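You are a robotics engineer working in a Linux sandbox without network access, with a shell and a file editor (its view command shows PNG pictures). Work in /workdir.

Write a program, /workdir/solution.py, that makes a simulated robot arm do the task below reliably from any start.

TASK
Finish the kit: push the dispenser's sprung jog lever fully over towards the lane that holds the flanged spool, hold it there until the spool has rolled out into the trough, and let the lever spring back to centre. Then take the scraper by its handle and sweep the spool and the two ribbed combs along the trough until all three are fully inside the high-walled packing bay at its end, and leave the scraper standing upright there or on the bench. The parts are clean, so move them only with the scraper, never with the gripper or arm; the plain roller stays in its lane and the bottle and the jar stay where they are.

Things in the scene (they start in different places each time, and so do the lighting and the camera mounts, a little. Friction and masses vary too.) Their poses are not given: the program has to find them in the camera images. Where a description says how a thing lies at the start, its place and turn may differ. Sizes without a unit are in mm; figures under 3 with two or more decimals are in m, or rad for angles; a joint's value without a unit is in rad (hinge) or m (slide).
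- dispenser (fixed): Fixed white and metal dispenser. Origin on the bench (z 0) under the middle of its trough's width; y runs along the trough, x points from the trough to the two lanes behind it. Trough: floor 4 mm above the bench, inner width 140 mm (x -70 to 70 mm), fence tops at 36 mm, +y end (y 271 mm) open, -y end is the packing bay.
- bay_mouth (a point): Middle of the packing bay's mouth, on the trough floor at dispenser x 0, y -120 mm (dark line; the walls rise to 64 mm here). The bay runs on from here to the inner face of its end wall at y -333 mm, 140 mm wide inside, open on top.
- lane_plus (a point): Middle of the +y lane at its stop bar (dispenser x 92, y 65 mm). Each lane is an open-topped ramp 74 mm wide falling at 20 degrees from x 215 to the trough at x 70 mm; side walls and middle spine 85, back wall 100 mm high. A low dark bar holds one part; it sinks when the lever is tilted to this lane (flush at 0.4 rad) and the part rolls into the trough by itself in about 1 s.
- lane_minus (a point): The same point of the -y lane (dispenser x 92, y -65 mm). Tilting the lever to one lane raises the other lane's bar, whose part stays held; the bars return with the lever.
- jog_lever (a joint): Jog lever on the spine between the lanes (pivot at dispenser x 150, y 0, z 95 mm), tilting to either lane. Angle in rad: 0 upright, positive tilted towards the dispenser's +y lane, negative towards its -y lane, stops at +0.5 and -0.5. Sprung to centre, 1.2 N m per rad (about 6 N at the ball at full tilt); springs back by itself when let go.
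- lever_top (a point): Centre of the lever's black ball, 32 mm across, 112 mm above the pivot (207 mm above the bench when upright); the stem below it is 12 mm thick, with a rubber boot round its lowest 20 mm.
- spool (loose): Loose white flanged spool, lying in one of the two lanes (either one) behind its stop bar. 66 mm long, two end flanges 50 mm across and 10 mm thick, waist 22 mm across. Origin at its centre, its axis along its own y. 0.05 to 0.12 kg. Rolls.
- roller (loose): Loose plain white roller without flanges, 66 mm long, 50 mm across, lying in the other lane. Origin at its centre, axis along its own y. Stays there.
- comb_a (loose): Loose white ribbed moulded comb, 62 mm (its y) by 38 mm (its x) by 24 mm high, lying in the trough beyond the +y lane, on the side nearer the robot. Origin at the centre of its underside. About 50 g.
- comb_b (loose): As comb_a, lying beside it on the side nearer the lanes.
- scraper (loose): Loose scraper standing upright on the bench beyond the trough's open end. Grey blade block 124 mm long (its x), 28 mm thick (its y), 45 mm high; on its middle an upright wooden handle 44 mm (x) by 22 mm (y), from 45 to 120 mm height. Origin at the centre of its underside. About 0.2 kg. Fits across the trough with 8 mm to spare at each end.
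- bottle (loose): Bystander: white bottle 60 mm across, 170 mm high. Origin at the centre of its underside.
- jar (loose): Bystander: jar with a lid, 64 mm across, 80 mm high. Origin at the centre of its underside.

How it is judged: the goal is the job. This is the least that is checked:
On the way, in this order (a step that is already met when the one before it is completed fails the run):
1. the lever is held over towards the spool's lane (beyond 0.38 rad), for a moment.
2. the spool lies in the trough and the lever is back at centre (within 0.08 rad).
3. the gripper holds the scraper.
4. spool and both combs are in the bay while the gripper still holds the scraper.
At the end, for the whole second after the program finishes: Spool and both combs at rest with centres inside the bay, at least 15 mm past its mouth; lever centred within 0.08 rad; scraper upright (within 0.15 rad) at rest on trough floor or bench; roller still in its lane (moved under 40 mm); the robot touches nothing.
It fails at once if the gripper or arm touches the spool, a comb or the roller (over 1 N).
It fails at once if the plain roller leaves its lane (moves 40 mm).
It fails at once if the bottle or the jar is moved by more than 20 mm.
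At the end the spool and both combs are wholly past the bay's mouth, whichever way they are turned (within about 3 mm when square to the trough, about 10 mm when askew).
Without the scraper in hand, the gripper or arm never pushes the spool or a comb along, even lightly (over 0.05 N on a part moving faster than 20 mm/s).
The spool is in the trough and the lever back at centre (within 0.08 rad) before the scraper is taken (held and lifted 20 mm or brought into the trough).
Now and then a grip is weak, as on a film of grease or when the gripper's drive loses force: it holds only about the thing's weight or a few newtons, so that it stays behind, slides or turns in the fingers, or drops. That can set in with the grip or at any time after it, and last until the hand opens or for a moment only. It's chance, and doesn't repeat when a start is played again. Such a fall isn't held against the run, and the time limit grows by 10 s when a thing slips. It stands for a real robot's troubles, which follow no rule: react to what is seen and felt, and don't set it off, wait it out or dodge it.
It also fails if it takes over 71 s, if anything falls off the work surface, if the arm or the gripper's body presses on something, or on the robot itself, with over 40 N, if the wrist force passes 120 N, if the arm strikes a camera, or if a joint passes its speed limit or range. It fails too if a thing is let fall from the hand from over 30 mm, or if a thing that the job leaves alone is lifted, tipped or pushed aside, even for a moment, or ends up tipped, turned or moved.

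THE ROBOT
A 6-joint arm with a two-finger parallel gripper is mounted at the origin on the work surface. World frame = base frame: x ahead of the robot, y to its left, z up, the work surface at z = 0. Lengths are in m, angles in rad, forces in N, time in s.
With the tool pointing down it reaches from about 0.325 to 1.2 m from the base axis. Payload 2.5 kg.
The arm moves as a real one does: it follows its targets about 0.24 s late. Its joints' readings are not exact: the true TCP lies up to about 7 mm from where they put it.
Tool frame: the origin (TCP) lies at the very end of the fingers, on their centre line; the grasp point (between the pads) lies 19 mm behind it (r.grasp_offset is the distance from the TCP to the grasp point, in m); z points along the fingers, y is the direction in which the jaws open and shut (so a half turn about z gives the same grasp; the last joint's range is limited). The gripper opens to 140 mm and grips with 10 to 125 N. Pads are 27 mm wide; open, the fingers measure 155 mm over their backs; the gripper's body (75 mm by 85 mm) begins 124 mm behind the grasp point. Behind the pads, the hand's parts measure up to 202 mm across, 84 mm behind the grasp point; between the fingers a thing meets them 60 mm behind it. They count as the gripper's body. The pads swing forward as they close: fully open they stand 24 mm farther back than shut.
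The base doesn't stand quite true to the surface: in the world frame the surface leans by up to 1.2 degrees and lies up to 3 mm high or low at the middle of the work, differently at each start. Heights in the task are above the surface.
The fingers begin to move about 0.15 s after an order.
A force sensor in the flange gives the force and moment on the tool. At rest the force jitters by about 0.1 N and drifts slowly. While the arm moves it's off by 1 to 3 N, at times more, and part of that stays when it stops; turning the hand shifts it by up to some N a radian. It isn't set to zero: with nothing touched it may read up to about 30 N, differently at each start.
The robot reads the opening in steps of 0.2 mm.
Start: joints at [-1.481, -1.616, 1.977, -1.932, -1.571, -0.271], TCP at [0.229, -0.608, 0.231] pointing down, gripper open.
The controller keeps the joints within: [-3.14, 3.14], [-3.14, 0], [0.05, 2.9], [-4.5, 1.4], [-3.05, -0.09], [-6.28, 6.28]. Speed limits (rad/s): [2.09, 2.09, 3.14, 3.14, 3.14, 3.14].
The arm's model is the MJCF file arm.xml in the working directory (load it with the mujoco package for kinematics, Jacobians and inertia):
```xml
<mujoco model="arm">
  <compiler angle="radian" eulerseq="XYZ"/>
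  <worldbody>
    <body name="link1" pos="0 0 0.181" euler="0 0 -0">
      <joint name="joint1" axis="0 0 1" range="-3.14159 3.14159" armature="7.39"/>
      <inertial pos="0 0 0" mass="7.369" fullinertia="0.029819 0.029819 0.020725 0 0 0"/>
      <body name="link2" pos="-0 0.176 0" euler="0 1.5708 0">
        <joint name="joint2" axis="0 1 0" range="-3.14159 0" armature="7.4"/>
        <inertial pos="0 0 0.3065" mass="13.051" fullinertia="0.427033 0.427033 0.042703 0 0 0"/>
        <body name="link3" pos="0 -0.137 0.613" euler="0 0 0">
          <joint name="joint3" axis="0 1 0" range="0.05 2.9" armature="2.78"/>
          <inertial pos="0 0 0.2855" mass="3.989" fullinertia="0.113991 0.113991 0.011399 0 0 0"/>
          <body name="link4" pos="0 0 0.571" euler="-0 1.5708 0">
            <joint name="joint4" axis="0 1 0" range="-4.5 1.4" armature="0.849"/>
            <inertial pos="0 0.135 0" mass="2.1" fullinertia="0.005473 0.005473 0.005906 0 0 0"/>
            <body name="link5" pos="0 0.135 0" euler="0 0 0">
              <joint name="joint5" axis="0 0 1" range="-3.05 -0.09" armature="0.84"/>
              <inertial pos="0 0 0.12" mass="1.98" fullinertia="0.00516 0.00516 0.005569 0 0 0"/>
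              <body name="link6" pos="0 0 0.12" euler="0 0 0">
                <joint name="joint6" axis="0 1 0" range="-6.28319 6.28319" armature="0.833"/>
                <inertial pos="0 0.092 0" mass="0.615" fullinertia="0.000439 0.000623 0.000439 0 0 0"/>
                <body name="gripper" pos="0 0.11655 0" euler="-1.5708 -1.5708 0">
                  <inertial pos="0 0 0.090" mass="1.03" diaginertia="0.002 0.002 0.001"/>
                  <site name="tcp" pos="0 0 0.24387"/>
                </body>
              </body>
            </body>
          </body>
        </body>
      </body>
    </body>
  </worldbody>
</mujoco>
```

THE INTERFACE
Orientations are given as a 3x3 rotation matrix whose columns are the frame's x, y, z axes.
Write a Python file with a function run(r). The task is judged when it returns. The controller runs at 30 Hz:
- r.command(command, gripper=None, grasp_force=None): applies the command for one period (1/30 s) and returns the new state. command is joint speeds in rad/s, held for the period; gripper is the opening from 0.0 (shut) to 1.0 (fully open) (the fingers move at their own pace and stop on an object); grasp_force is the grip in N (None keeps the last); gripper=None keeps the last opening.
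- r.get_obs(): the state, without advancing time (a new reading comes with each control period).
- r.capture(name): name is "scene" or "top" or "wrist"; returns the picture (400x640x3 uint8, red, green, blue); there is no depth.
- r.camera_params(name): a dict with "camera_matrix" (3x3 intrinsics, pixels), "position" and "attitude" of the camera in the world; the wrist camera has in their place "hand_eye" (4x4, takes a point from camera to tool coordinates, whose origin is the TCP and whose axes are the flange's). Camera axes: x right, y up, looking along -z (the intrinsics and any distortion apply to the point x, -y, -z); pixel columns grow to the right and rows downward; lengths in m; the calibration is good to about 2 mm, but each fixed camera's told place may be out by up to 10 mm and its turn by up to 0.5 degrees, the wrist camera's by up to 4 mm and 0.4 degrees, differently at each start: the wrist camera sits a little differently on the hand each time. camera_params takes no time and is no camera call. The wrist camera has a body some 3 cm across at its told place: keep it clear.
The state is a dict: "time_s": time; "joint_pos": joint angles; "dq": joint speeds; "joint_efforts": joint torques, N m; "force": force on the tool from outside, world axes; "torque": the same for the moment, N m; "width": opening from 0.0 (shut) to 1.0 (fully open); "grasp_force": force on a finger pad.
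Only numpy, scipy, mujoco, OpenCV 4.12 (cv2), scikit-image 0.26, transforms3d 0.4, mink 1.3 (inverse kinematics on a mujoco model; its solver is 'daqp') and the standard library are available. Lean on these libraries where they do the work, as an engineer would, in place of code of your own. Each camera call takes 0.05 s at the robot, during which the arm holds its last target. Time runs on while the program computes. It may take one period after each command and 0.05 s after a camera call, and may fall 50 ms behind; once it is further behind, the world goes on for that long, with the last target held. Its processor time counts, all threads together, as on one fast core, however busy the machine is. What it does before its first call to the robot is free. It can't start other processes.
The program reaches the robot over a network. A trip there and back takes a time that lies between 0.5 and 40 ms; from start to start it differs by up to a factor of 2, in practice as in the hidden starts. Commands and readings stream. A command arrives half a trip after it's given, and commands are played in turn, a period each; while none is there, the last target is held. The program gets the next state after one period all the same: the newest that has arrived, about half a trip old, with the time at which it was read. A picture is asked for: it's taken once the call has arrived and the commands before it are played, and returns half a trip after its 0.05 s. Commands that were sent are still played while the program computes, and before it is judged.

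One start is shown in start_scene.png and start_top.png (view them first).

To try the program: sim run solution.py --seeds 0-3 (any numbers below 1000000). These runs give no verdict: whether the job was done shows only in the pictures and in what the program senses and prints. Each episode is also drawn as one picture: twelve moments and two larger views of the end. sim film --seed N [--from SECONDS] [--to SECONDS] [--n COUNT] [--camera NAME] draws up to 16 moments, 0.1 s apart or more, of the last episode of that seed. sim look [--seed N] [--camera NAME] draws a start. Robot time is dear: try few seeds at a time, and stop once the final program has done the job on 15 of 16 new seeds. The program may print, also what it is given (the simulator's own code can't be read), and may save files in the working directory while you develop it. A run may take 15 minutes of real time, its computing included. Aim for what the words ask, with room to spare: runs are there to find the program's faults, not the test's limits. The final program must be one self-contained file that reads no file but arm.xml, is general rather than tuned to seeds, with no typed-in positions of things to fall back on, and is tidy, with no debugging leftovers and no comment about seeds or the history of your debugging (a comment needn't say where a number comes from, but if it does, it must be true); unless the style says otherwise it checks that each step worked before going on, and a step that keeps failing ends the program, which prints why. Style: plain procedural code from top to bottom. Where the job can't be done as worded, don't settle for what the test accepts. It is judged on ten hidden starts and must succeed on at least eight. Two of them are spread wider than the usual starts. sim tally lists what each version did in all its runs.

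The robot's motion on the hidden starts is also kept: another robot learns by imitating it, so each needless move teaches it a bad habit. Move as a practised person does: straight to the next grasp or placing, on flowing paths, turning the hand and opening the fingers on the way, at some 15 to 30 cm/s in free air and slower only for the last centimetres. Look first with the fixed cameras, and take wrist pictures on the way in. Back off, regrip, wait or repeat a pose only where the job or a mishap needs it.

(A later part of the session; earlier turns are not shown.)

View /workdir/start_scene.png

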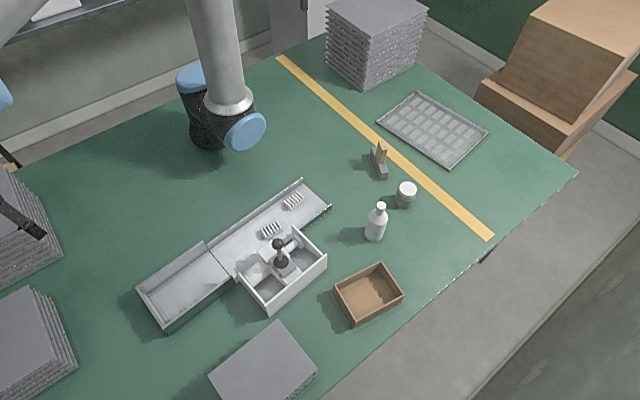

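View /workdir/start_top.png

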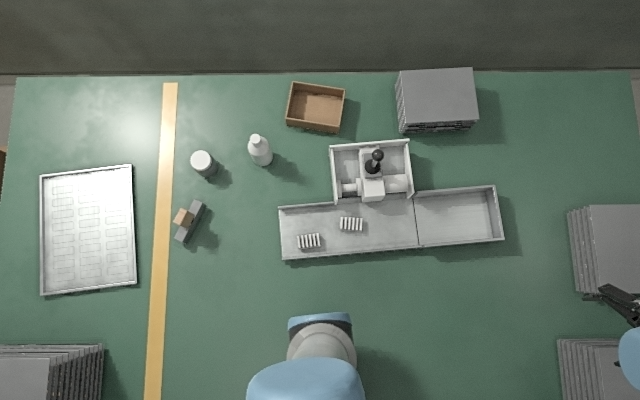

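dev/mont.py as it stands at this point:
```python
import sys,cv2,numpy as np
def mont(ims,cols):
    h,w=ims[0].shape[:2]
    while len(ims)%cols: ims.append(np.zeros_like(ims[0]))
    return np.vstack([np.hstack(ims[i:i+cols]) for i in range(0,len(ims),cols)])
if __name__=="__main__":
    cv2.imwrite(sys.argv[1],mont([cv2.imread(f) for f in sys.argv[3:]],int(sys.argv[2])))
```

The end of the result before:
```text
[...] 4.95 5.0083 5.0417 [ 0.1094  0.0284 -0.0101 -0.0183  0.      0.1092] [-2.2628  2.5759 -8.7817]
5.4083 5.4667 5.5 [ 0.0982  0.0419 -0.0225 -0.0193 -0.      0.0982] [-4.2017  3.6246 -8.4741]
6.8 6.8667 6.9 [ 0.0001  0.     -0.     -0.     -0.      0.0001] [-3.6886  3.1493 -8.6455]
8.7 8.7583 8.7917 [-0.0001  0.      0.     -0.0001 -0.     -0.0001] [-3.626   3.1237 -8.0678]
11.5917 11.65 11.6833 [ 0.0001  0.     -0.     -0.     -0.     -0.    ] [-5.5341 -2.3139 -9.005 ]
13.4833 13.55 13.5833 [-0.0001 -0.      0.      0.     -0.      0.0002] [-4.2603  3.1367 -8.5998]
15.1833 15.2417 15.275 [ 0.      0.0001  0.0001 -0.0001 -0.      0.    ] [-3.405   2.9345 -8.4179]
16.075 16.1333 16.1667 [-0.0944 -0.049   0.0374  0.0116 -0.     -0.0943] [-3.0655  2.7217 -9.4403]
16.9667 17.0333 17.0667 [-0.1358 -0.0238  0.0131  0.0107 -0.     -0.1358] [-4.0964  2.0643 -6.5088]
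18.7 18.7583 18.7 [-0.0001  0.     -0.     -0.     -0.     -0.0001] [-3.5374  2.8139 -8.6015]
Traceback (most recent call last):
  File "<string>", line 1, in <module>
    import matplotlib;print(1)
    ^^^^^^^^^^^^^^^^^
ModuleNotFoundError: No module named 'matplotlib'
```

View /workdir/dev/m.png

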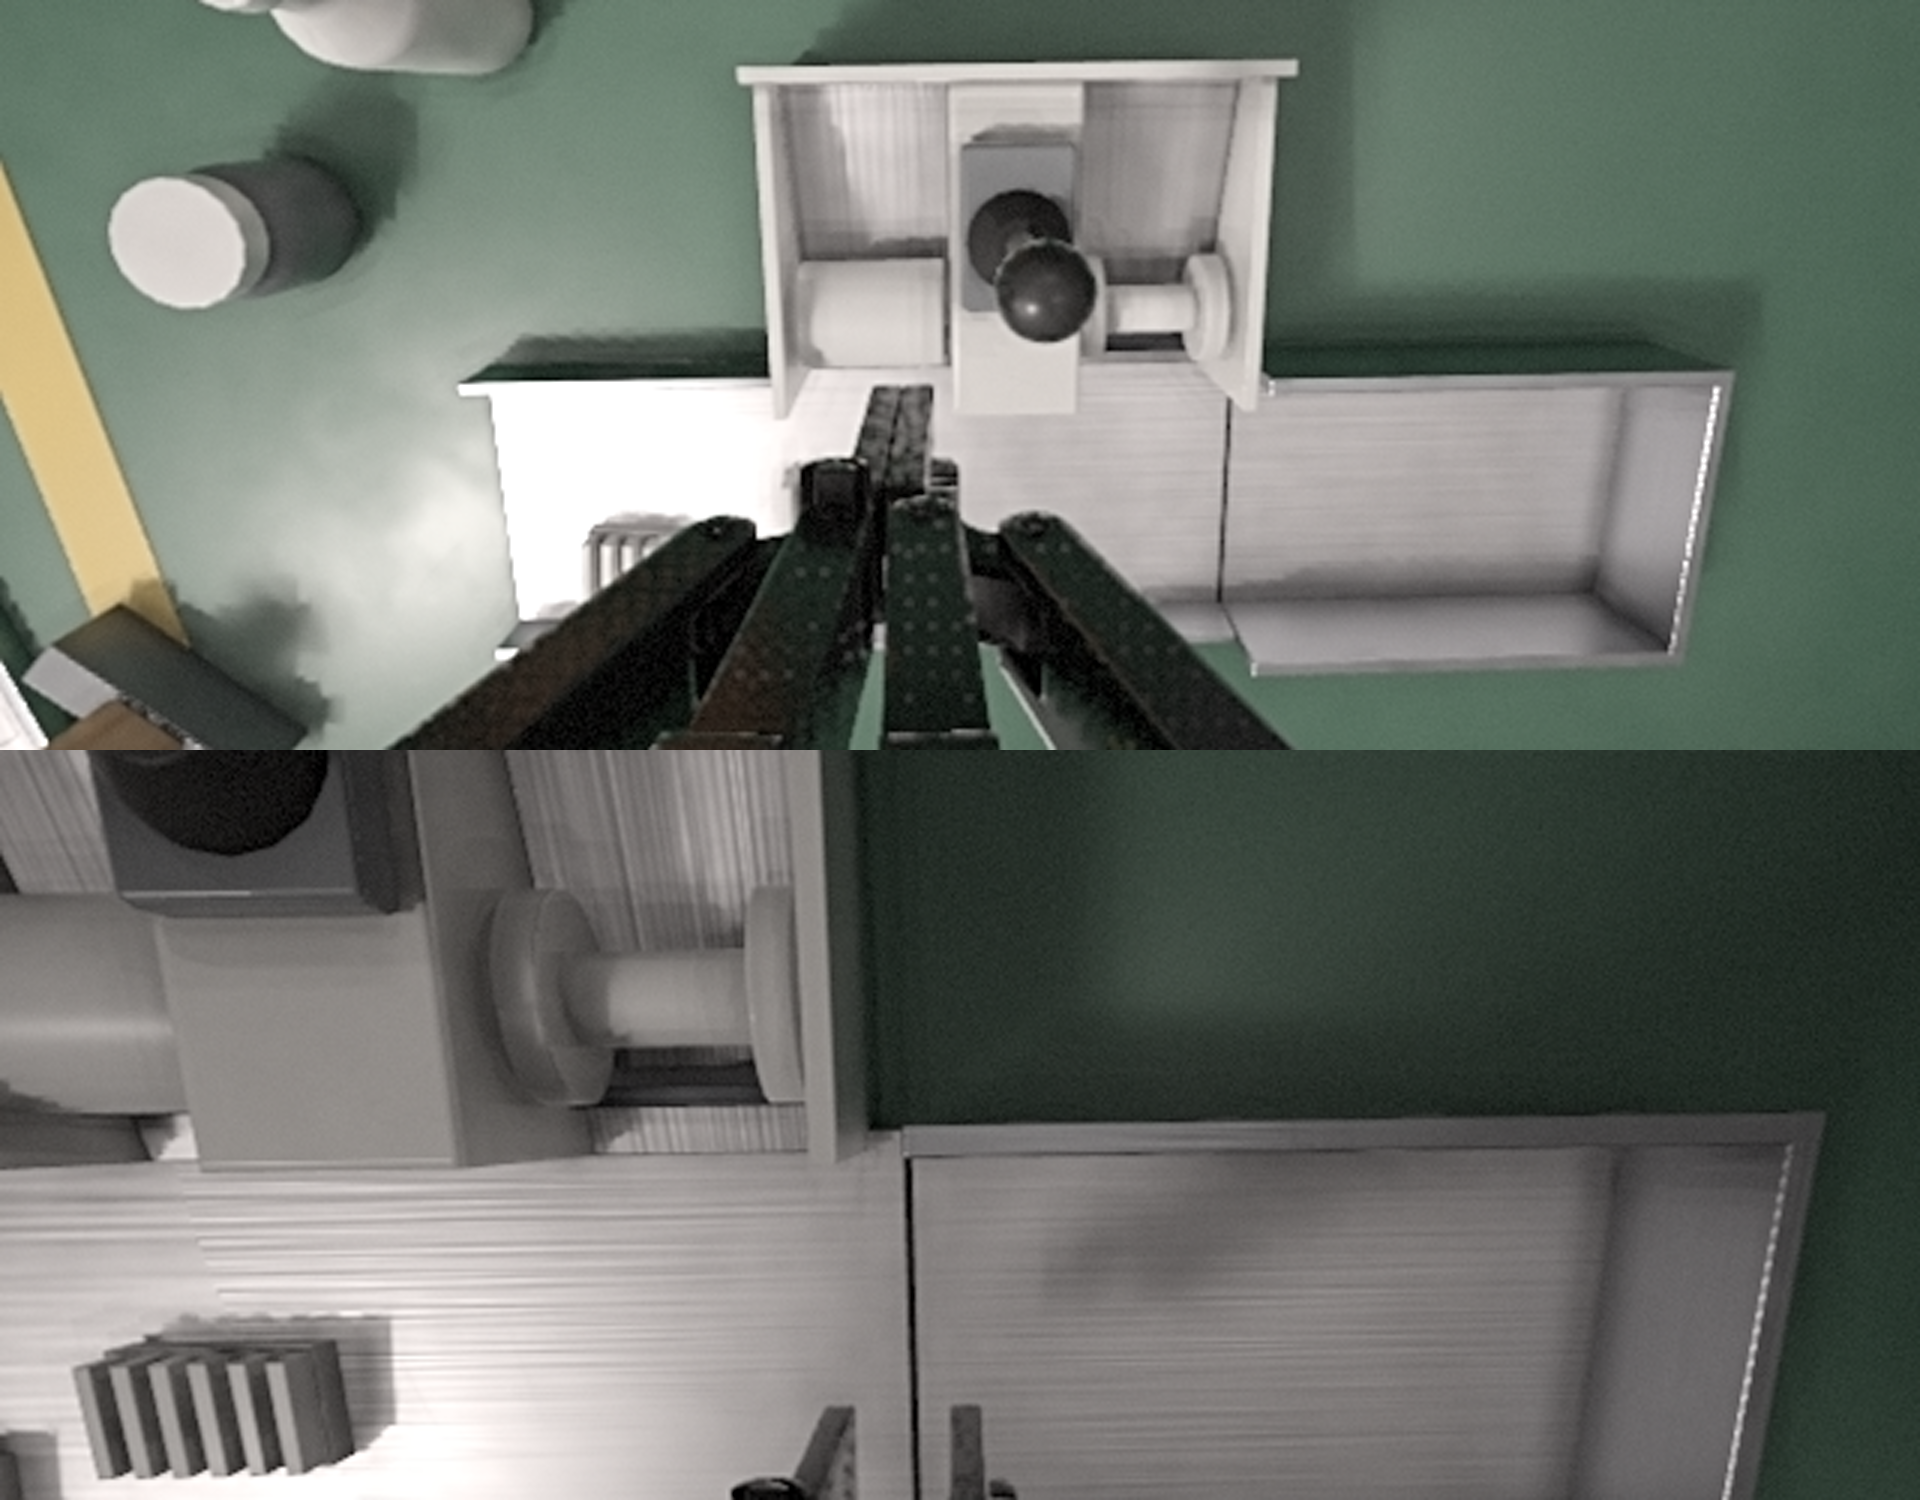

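```bash
cd /workdir; cat > dev/vision.py <<'E'
"""Release the spool with the jog lever, then sweep it and both combs into the bay with the scraper."""
import itertools
from collections import namedtuple
from types import SimpleNamespace

import cv2
import mink
import mujoco
import numpy as np
from scipy.interpolate import BPoly
from scipy.spatial.transform import Rotation

cv2.setNumThreads(1)

# ---------------------------------------------------------------- shapes, each in its own frame (m)

# Boxes are given by their low and high corners.
DISPENSER_BOXES = np.array([
    [(-70, -333, 0), (70, 271, 4)],         # floor
    [(-76, -120, 0), (-70, 271, 36)],       # near fence
    [(70, 108, 0), (76, 271, 36)],          # far fence
    [(-76, -339, 0), (-70, -120, 64)],      # bay walls
    [(70, -339, 0), (76, -120, 64)],
    [(-76, -339, 0), (76, -333, 64)],
    [(70, 102, 0), (215, 108, 85)],         # lane walls
    [(70, -108, 0), (215, -102, 85)],
    [(70, -28, 0), (215, 28, 85)],          # spine
    [(215, -110, 0), (221, 110, 100)],      # back wall
]) / 1000
SCRAPER_BOXES = np.array([
    [(-62, -14, 0), (62, 14, 45)],          # blade
    [(-22, -11, 45), (22, 11, 120)],        # handle
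]) / 1000

View = namedtuple("View", "image matrix pose blind")
Shape = namedtuple("Shape", "boxes points tangents")


class StepFailed(Exception):
    """A step of the job could not be done."""


# ---------------------------------------------------------------- geometry

def frame(position=(0, 0, 0), yaw=0.0):
    return twist(np.r_[position, 0, 0, yaw])


def twist(six):
    """4x4 transform from a translation and a rotation vector."""
    pose = np.eye(4)
    pose[:3, :3] = Rotation.from_rotvec(six[3:]).as_matrix()
    pose[:3, 3] = six[:3]
    return pose


def apply(pose, points):
    return np.asarray(points) @ pose[:3, :3].T + pose[:3, 3]


def lattice(*axes):
    return np.stack(np.meshgrid(*axes, indexing="ij"), -1)


def edge_shape(boxes, spacing, tops_only):
    """Points and tangents along the edges of the boxes."""
    points, tangents = [], []
    for low, high in boxes:
        corners = lattice(*zip(low, high)).reshape(-1, 3)
        for a, b in itertools.combinations(corners, 2):
            length = np.linalg.norm(b - a)
            if np.count_nonzero(b - a) > 1 or length < spacing or (tops_only and a[2] < high[2]):
                continue
            count = int(length / spacing)
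            points.extend(a + np.outer((np.arange(count) + 0.5) / count, b - a))
            tangents.extend([(b - a) / length] * count)
    return Shape(boxes, np.array(points), np.array(tangents))


def hidden(points, eye, boxes):
    """Which points have one of the boxes between them and the eye."""
    rays = (eye - points)[:, None] + 1e-12
    a = (boxes[:, 0] + 2e-4 - points[:, None]) / rays
    b = (boxes[:, 1] - 2e-4 - points[:, None]) / rays
    return (np.minimum(a, b).max(2).clip(0) < np.maximum(a, b).min(2)).any(1)


DISPENSER = edge_shape(DISPENSER_BOXES, 0.012, tops_only=True)
SCRAPER = edge_shape(SCRAPER_BOXES, 0.004, tops_only=False)


# ---------------------------------------------------------------- pictures

def make_view(image, params, tool=None):
    """A picture with its camera's pose (z ahead, y down); the hand is masked in wrist pictures."""
    blind = np.zeros(image.shape[:2], np.uint8)
    if tool is None:
        pose = frame(params["position"])
        pose[:3, :3] = params["attitude"]
    else:
        pose = tool @ params["hand_eye"]
    view = View(image.astype(np.float32), np.array(params["camera_matrix"]), pose @ FLIP, blind)
    return view


FLIP = np.diag([1.0, -1, -1, 1])


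def mask_hand(view, tool, opening):
    """Mark the fingers and their links in a wrist picture as blind."""
    half = opening / 2
    for side in (-1, 1):
        pad = [(0.014, half, 0), (0.014, half + 0.008, 0), (0.015, half + 0.018, -0.065), (0.014, half, -0.065)]
        links = [(0.020, half, -0.065), (0.016, half + 0.036, -0.068), (0.016, half / 3 + 0.068, -0.16), (0.020, 0, -0.16)]
        for outline in (pad, links):
            front = np.array(outline) * (1, side, 1)
            pixels = project(view, apply(tool, np.vstack([front, front * (-1, 1, 1)])))
            hull = cv2.convexHull(pixels.astype(np.int32))
            cv2.fillConvexPoly(view.blind, hull, 1)
            cv2.polylines(view.blind, [hull], True, 1, 10)


def project(view, points):
    rays = apply(np.linalg.inv(view.pose), points) @ view.matrix.T
    return rays[..., :2] / rays[..., 2:]


def sample(image, pixels):
    """Values of the image at a 2-D array of pixel places."""
    return cv2.remap(image, pixels.astype(np.float32), None, cv2.INTER_LINEAR, borderMode=cv2.BORDER_REPLICATE)


def in_sight(view, pixels):
    inside = ((pixels > 3) & (pixels < np.array(view.blind.shape[::-1]) - 4)).all(-1)
    return inside & (sample(view.blind, pixels.reshape(-1, 1, 2)).reshape(inside.shape) == 0)


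def edge_profiles(view, shape, pose, reach):
    """Edge strength across each visible edge point (half-pixel steps) and how a pose change moves that point."""
    eye = apply(np.linalg.inv(pose), view.pose[:3, 3])
    pixels = project(view, apply(pose, shape.points))
    seen = in_sight(view, pixels) & ~hidden(shape.points, eye, shape.boxes)
    if not seen.any():
        return np.zeros((0, 4 * reach + 1)), np.zeros((0, 6))
    points, pixels = shape.points[seen], pixels[seen]
    along = project(view, apply(pose, points + 0.001 * shape.tangents[seen])) - pixels
    along /= np.linalg.norm(along, axis=1, keepdims=True)
    across = along[:, ::-1] * (1, -1)
    jacobian = np.stack([((project(view, apply(pose @ twist(1e-5 * unit), points)) - pixels) * across).sum(1) / 1e-5
                         for unit in np.eye(6)], 1)
    line = pixels[:, None] + np.arange(-reach - 1, reach + 1.1, 0.5)[:, None] * across[:, None]
    colour = np.log(20 + sum(sample(view.image, line + k * along[:, None]) for k in (-1.5, 0, 1.5)) / 3)
    step = colour[:, 4:] - colour[:, :-4]
    contrast = np.abs(step.mean(2)) + 3 * step.std(2)
    return contrast / (contrast + 0.15), jacobian


def fit_edges(views, shape, guess, spread, search_axes=(0, 1, 5)):
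    """Pose that lays the shape's edges on the pictures' edges, and the share of them that agree.

    spread says how far off the guess may be, as a translation and a rotation in the shape's frame.
    Three of those six axes are searched on a grid, then all six are refined by least squares."""
    def profiles(pose, reach):
        return map(np.vstack, zip(*(edge_profiles(view, shape, pose, reach) for view in views)))

    spread, axes, reach = np.array(spread), list(search_axes), 24
    strength, jacobian = profiles(guess, reach)
    if len(strength) < 20:
        return guess, 0.0
    trials = lattice(*[np.linspace(-1, 1, n) for n in (17, 17, 9)]).reshape(-1, 3)
    columns = (2 * (jacobian[:, axes] @ (trials * spread[axes]).T + reach) + 0.5).clip(0, 4 * reach).astype(int)
    scores = np.take_along_axis(cv2.blur(strength, (3, 1)), columns, 1).mean(0)
    change = np.zeros(6)
    change[axes] = trials[np.argmax(scores - 0.005 * (trials ** 2).sum(1))] * spread[axes]

    reach = 5
    offsets = np.arange(-reach, reach + 0.1, 0.5)[1:-1]
    for tolerances in ((2.5, 2.0, 1.5), (1.2, 0.9, 0.7)):
        strength, jacobian = profiles(guess @ twist(change), reach)
        left, middle, right = strength[:, :-2], strength[:, 1:-1], strength[:, 2:]
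        peaks = middle * ((middle > left) & (middle >= right))
        places = offsets + (0.25 * (right - left) / (2 * middle - left - right).clip(1e-6)).clip(-0.25, 0.25)
        rows = np.arange(len(peaks))
        for tolerance in tolerances:
            votes = peaks * np.exp(-0.5 * (places / tolerance) ** 2)
            best = votes.argmax(1)
            weighted = jacobian.T * votes[rows, best] ** 2
            step = np.linalg.solve(weighted @ jacobian + np.diag(4 / spread ** 2),
                                   weighted @ places[rows, best] - 4 * change / spread ** 2)
            change += step
            places -= (jacobian @ step)[:, None]
    agreeing = ((peaks > 0.3) & (np.abs(places) < 1)).any(1)
    return guess @ twist(change), agreeing.sum() / max(len(agreeing), 20)


def tints(view):
    """Maps (0 to 1) of how colourless and how wood-coloured each pixel is."""
    red, green, blue = cv2.split(cv2.GaussianBlur(view.image, (0, 0), 0.7))
    level = (red + green + blue) / 3 + 10
    plain = 1 - np.maximum(np.abs(green - red), np.abs(red - blue) / 2) / level / 0.15
    wood = np.minimum((red - green) / 0.1, (red - blue) / 0.25) / level
    return plain.clip(0, 1), wood.clip(0, 1)


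def find_dispenser(views):
    """Match the dispenser's colourless footprint in a plan of the bench, then fit its edges."""
    cell, half = 0.01, 38
    bench = lattice(np.arange(-0.1, 1.3, cell), np.arange(-0.9, 0.9, cell), [0.05])[:, :, 0]
    plan = sample(tints(views[0])[0], project(views[0], bench))
    span = np.arange(-half, half + 1) * cell
    patch = lattice(span, span, [0])[:, :, 0]
    matches = []
    for yaw in np.radians(np.arange(-60, 61, 3)):
        x, y, _ = np.moveaxis(apply(frame(yaw=-yaw), patch), 2, 0)
        trough = (np.abs(x) < 0.076) & (y > -0.339) & (y < 0.271)
        lanes = (x > 0) & (x < 0.221) & (np.abs(y) < 0.11)
        body = (trough | lanes).astype(np.float32)
        rim = cv2.dilate(body, np.ones((5, 5))) - body
        _, score, _, (j, i) = cv2.minMaxLoc(cv2.matchTemplate(plan, body / body.sum() - rim / rim.sum(), cv2.TM_CCORR))
        matches.append((score, *bench[i + half, j + half, :2], yaw))
    score, x, y, yaw = max(matches)
    return frame((x, y, 0), yaw), score
E
cat > dev/util.py <<'E'
import pickle,sys,time;sys.path.insert(0,'dev')
from mont import mont
np.set_printoptions(precision=1,suppress=True,linewidth=170)
_c=mink.Configuration(mujoco.MjModel.from_xml_path('arm.xml'))
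def fk(q):
    _c.update(q);return _c.get_transform_frame_to_world('tcp','site').as_matrix()
def six(T): return np.r_[T[:3,3]*1000,np.degrees(Rotation.from_matrix(T[:3,:3]).as_euler('zyx'))[::-1]]
def load(n): return pickle.load(open(f'data/{n}.pkl','rb'))
def pview(d,i,back=.05):
    p=d['pics'][i]
    if p['name']!='wrist': return make_view(p['img'],d['cams'][p['name']]),None
    a,b=p['before'],p['after'];q=b['joint_pos']+(a['joint_pos']-b['joint_pos'])*back/(b['time_s']-a['time_s'])
    T=fk(q);v=make_view(p['img'],d['cams']['wrist'],T);mask_hand(v,T,a['width']*.14);return v,T
def draw(v,items,s=2,crop=None):
    im=v.image[...,::-1].copy();im[v.blind>0,0]+=60
    im=cv2.resize(im.clip(0,255).astype(np.uint8),None,fx=s,fy=s,interpolation=cv2.INTER_CUBIC)
    for sh,T in items:
        P=sh.points[~hidden(sh.points,apply(np.linalg.inv(T),v.pose[:3,3]),sh.boxes)]
        for p in (project(v,apply(T,P))+.5)*s-.5: cv2.circle(im,tuple(int(x) for x in np.round(p).clip(-1e4,1e4)),1,(0,0,255),-1)
    if crop is not None:
        c=project(v,crop[0])*s;im=cv2.getRectSubPix(im,(crop[1],crop[1]),(float(c[0]),float(c[1])))
    return im
E
cat > dev/t3.py <<'E'
exec(open('dev/vision.py').read());exec(open('dev/util.py').read())
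S=(.02,.02,.005,.015,.015,.05)
for i in range(12):
    d=load(f'start{i}');V=[make_view(*d[n]) for n in('top','scene')]
    g,s=find_dispenser(V);print(i,round(s,2),*[(six(T),round(float(a),2)) for T,a in[fit_edges(v,DISPENSER,g,S) for v in(V[:1],V[1:])]])
    if i==0:D=fit_edges(V[:1],DISPENSER,g,S)[0]
d=load('probe0');ims=[]
for i in range(2,14):
    v,T=pview(d,i);t=time.time();F,a=fit_edges([v],DISPENSER,D,(.02,.02,.015,.025,.025,.02));print(i,six(F),a,time.time()-t)
    if i in(2,5,10,13):ims.append(draw(v,[(DISPENSER,F)],3)[150:930])
cv2.imwrite('dev/m.png',mont(ims[1:3],1))
E
python dev/t3.py
```

View /workdir/dev/m.png

```text
0 0.71 (array([432.8, -17.1,   4.8,   0.1,  -0. ,  -8.8]), 0.9) (array([418.1, -17.7,   2.7,   0. ,  -0.1,  -7.7]), 0.68)
1 0.67 (array([557.4,  39.1,  -0.6,  -0.1,  -0. ,   7.7]), 0.9) (array([570.3,  24. ,   0.2,   0.1,   0.6,   7.9]), 0.86)
2 0.71 (array([ 522.8, -163.3,    2.1,   -0. ,   -0.1,   -7.1]), 0.71) (array([ 514.8, -159.1,    1.1,    0.1,   -0.2,   -6.2]), 0.8)
3 0.68 (array([ 494.1, -192.6,    2.2,   -0. ,   -0.1,    1.4]), 0.89) (array([ 500.1, -187.1,   -2.9,   -0.1,   -0.2,    1.6]), 0.79)
4 0.68 (array([543.8,  -1.6,  -1.3,  -0.2,   0.1,  -7.6]), 0.9) (array([540.1,   1.9,   1.7,   0.2,   1.1,  -7.1]), 0.78)
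5 0.66 (array([ 533.3, -118.2,   -1.1,   -0.3,    0.1,   -4.3]), 0.81) (array([ 538.3, -124.7,    1.3,    0.3,    0. ,   -3.5]), 0.79)
6 0.68 (array([457.4, -30.4,   4.5,  -0.3,  -0.1,  -1.8]), 0.89) (array([462.9, -27. ,   4. ,   0.2,   0.7,  -1.6]), 0.83)
7 0.69 (array([534.8, -48.3,   2.1,   0.1,  -0.1,  -4.7]), 0.85) (array([531. , -42.6,   1.8,   0.5,  -0.2,  -4.6]), 0.94)
8 0.63 (array([499.7, -99.8,   4.4,  -0.5,  -0.1,   4.6]), 0.83) (array([ 512.4, -100.7,   -1.4,   -0.3,    0.2,    5. ]), 0.82)
9 0.66 (array([481.6, -39.1,   2.4,  -0.3,   0. ,   4.6]), 0.89) (array([468.6, -37.3,   3.7,  -0.1,   0.4,   4.8]), 0.84)
10 0.78 (array([ 449.3, -166. ,   -0.3,    0.1,    0.1,   -6.3]), 0.83) (array([ 455.8, -159.7,    1.8,    0.2,    0.3,   -5.7]), 0.85)
11 0.69 (array([480.6, -35.1,   0.8,  -0.3,  -0.1,  -7.6]), 0.85) (array([485.9, -42.2,  -1. ,  -0.1,   0.4,  -7.7]), 0.74)
2 [429.7 -19.7  10.    0.7  -0.5  -8. ] 0.8404255319148937 0.3168940544128418
3 [430.5 -18.4   9.6   0.7  -0.4  -8. ] 0.8303249097472925 0.4201943874359131
4 [430.1 -18.5   9.5   0.8  -0.4  -8.1] 0.7394636015325671 0.06500005722045898
5 [430.5 -17.3   8.5   0.9  -0.4  -8.2] 0.813953488372093 0.04805755615234375
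6 [430.1 -18.3   6.4   0.4  -0.   -7.9] 0.8099547511312217 0.3027646541595459
7 [430.4 -18.2   7.5   0.9  -0.5  -8.1] 0.803030303030303 0.04782557487487793
8 [429.1 -17.8   4.6   0.1   0.1  -8.5] 0.8064516129032258 0.010207653045654297
9 [430.9 -15.1   5.5   0.9  -0.7  -8.1] 0.7573529411764706 0.014760971069335938
10 [429.5 -15.8   3.7   0.3   0.6  -8.1] 0.8023255813953488 0.009998559951782227
11 [429.7 -15.    3.7   0.1   0.2  -8.1] 0.7319587628865979 0.010141849517822266
12 [430.  -14.2   4.9   0.   -0.1  -8.1] 0.5695364238410596 0.19795584678649902
13 [429.5 -20.7  10.3   1.    0.1  -8.1] 0.7880794701986755 0.06246495246887207
```

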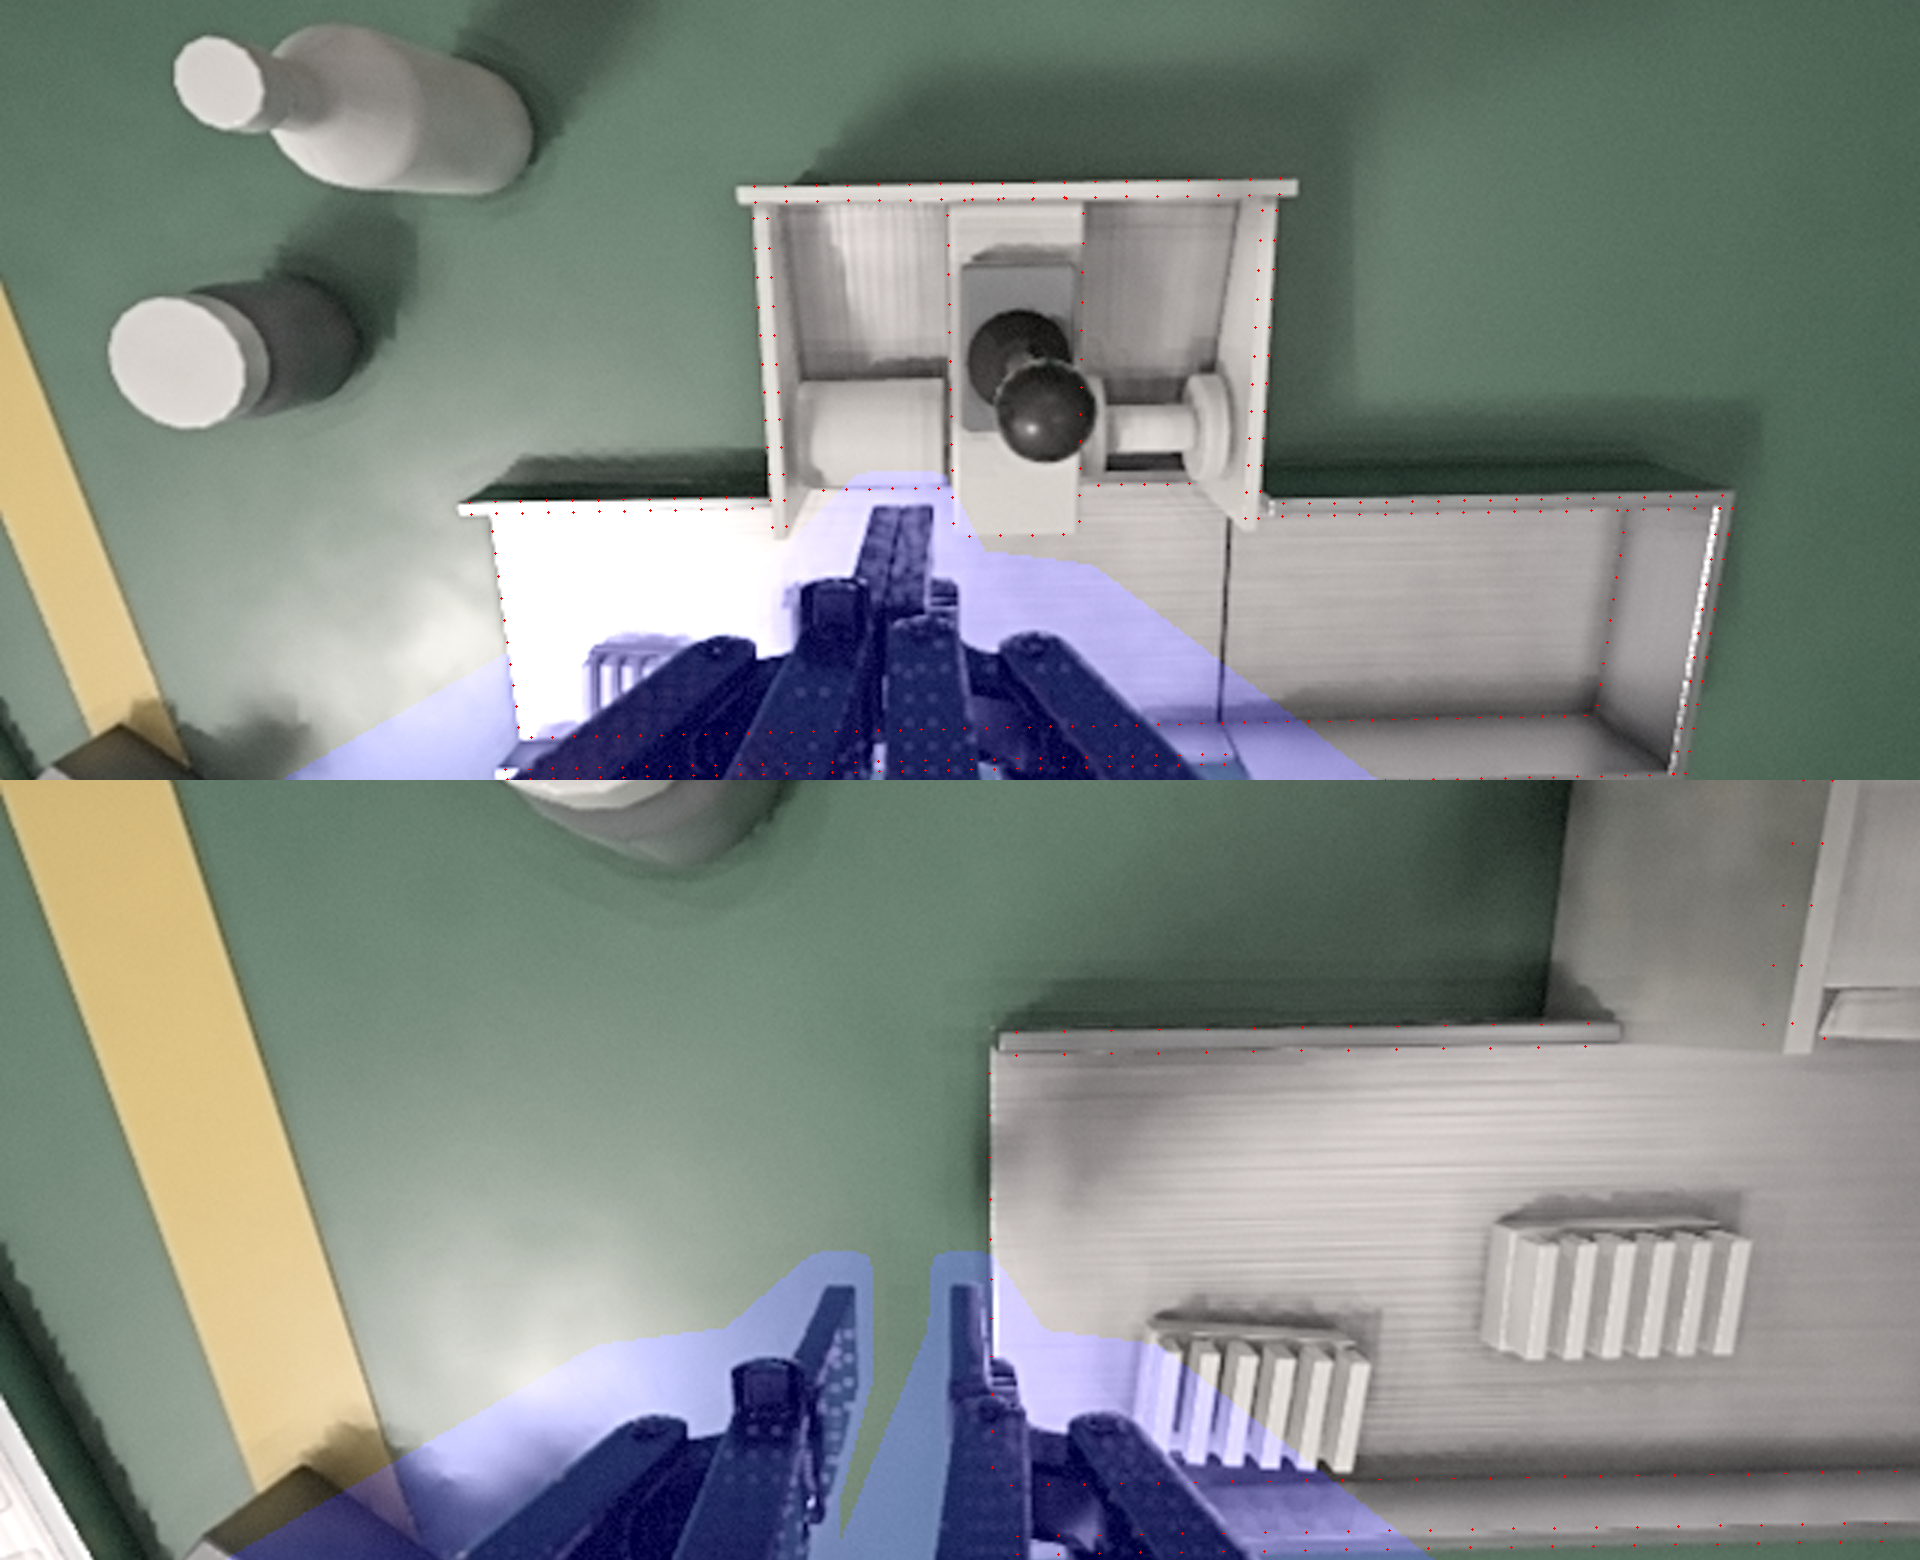

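```bash
cd /workdir; export OMP_NUM_THREADS=1 OPENBLAS_NUM_THREADS=1; cat > dev/t4.py <<'E'
exec(open('dev/vision.py').read());exec(open('dev/util.py').read())
from scipy.optimize import least_squares
d=load('probe0')
names='w ly lo sp bx bo yend fl lx'.split();x0=np.array([6,102,108,28,215,221,271,70,70.])
def boxes(x):
    w,ly,lo,sp,bx,bo,ye,fl,lx=x
    return np.array([[(-fl,-333,0),(fl,ye,4)],[(-70-w,-120,0),(-70,271,36)],[(70,108,0),(70+w,271,36)],[(-70-w,-339,0),(-70,-120,64)],[(70,-339,0),(70+w,-120,64)],[(-76,-333-w,0),(76,-333,64)],
     [(70,ly,0),(215,lo,85)],[(70,-lo,0),(215,-ly,85)],[(lx,-sp,0),(215,sp,85)],[(bx,-110,0),(bo,110,100)]])/1000
B=boxes(x0);bi=[];U=[];TG=[]
for k in range(len(B)):
    s=edge_shape(B[k:k+1],.012,True);U.append((s.points-B[k,0])/(B[k,1]-B[k,0]));TG.append(s.tangents);bi+= [k]*len(s.points)
U=np.vstack(U);TG=np.vstack(TG);bi=np.array(bi)
def pts(x):
    B=boxes(x);return B[bi,0]+U*(B[bi,1]-B[bi,0])
N=12
def vw(i,x):
    p=d['pics'][i+2];a,b=p['before'],p['after'];q=b['joint_pos']+(a['joint_pos']-b['joint_pos'])*(.05+x[12]*.01)/(b['time_s']-a['time_s'])
    K=V[i].matrix.copy();K[:2,2]+=x[13:15];K[[0,1],[0,1]]+=x[15]
    return V[i]._replace(matrix=K,pose=twist(np.r_[x[25+3*i:28+3*i]*1e-3,0,0,0])@fk(q)@d['cams']['wrist']['hand_eye']@FLIP@twist(x[6:12]*1e-3))
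V=[pview(d,i+2)[0] for i in range(N)]
D0=twist(np.array([.430,-.018,.007,.01,-.005,-.141]))
x=np.zeros(25+3*N);sig=np.r_[[20]*6,3,3,3,5,5,5,3,.5,.5,1,[3]*9,[.5]*3*N]
for tol in(4,3,2,2,1.5,1.2,1):
    M=[]
    for i in range(N):
        v=vw(i,x);D=D0@twist(x[:6]*1e-3);P=pts(x0+x[16:25]);sh=Shape(boxes(x0+x[16:25]),P,TG)
        px=project(v,apply(D,P));seen=in_sight(v,px)&~hidden(P,apply(np.linalg.inv(D),v.pose[:3,3]),sh.boxes)
        S,J=edge_profiles(v,sh,D,8);l,m,r=S[:,:-2],S[:,1:-1],S[:,2:];pk=m*((m>l)&(m>=r));pl=np.arange(-8,8.1,.5)[1:-1]+(.25*(r-l)/(2*m-l-r).clip(1e-6)).clip(-.25,.25)
        vo=pk*np.exp(-.5*(pl/tol)**2);b=vo.argmax(1);R=np.arange(len(b))
        al=project(v,apply(D,P+.001*TG))-px;al/=np.linalg.norm(al,axis=1)[:,None];n=(al[:,::-1]*(1,-1))[seen]
        M.append((seen,n,(px[seen]*n).sum(1)+pl[R,b],vo[R,b]))
    def res(x):
        P=apply(D0@twist(x[:6]*1e-3),pts(x0+x[16:25]))
        return np.concatenate([((project(vw(i,x),P[s])*n).sum(1)-c)*w for i,(s,n,c,w) in enumerate(M)]+[x/sig])
    o=least_squares(res,x,max_nfev=4);x=o.x
print(np.std(o.fun),six(D0@twist(x[:6]*1e-3)),'cam',x[6:12],'t',x[12],'K',x[13:16],dict(zip(names,(x0+x[16:25]).round(1).tolist())));print(x[25:].reshape(-1,3).T)
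E
python dev/t4.py
```

```text
0.2674156404397519 [431.7 -21.    7.    0.1   0.   -8. ] cam [-2.  -3.2 -0.8 -1.9  7.6  4.3] t 0.23511957018961657 K [-0.2  0.1 -0.8] {'w': 7.0, 'ly': 102.7, 'lo': 109.0, 'sp': 28.1, 'bx': 215.0, 'bo': 221.6, 'yend': 274.8, 'fl': 70.2, 'lx': 69.9}
[[-0.  -0.3  0.2  0.1 -0.  -0.  -0.1 -0.2  0.1 -0.1  0.1  0.3]
 [ 0.3 -0.5  0.5  0.1 -0.3 -0.2  0.1 -0.2 -0.1 -0.4  0.7  0.1]
 [ 0.1 -0.  -0.3 -0.1  0.1  0.3 -0.1  0.3  0.   0.1 -0.4  0. ]]
```

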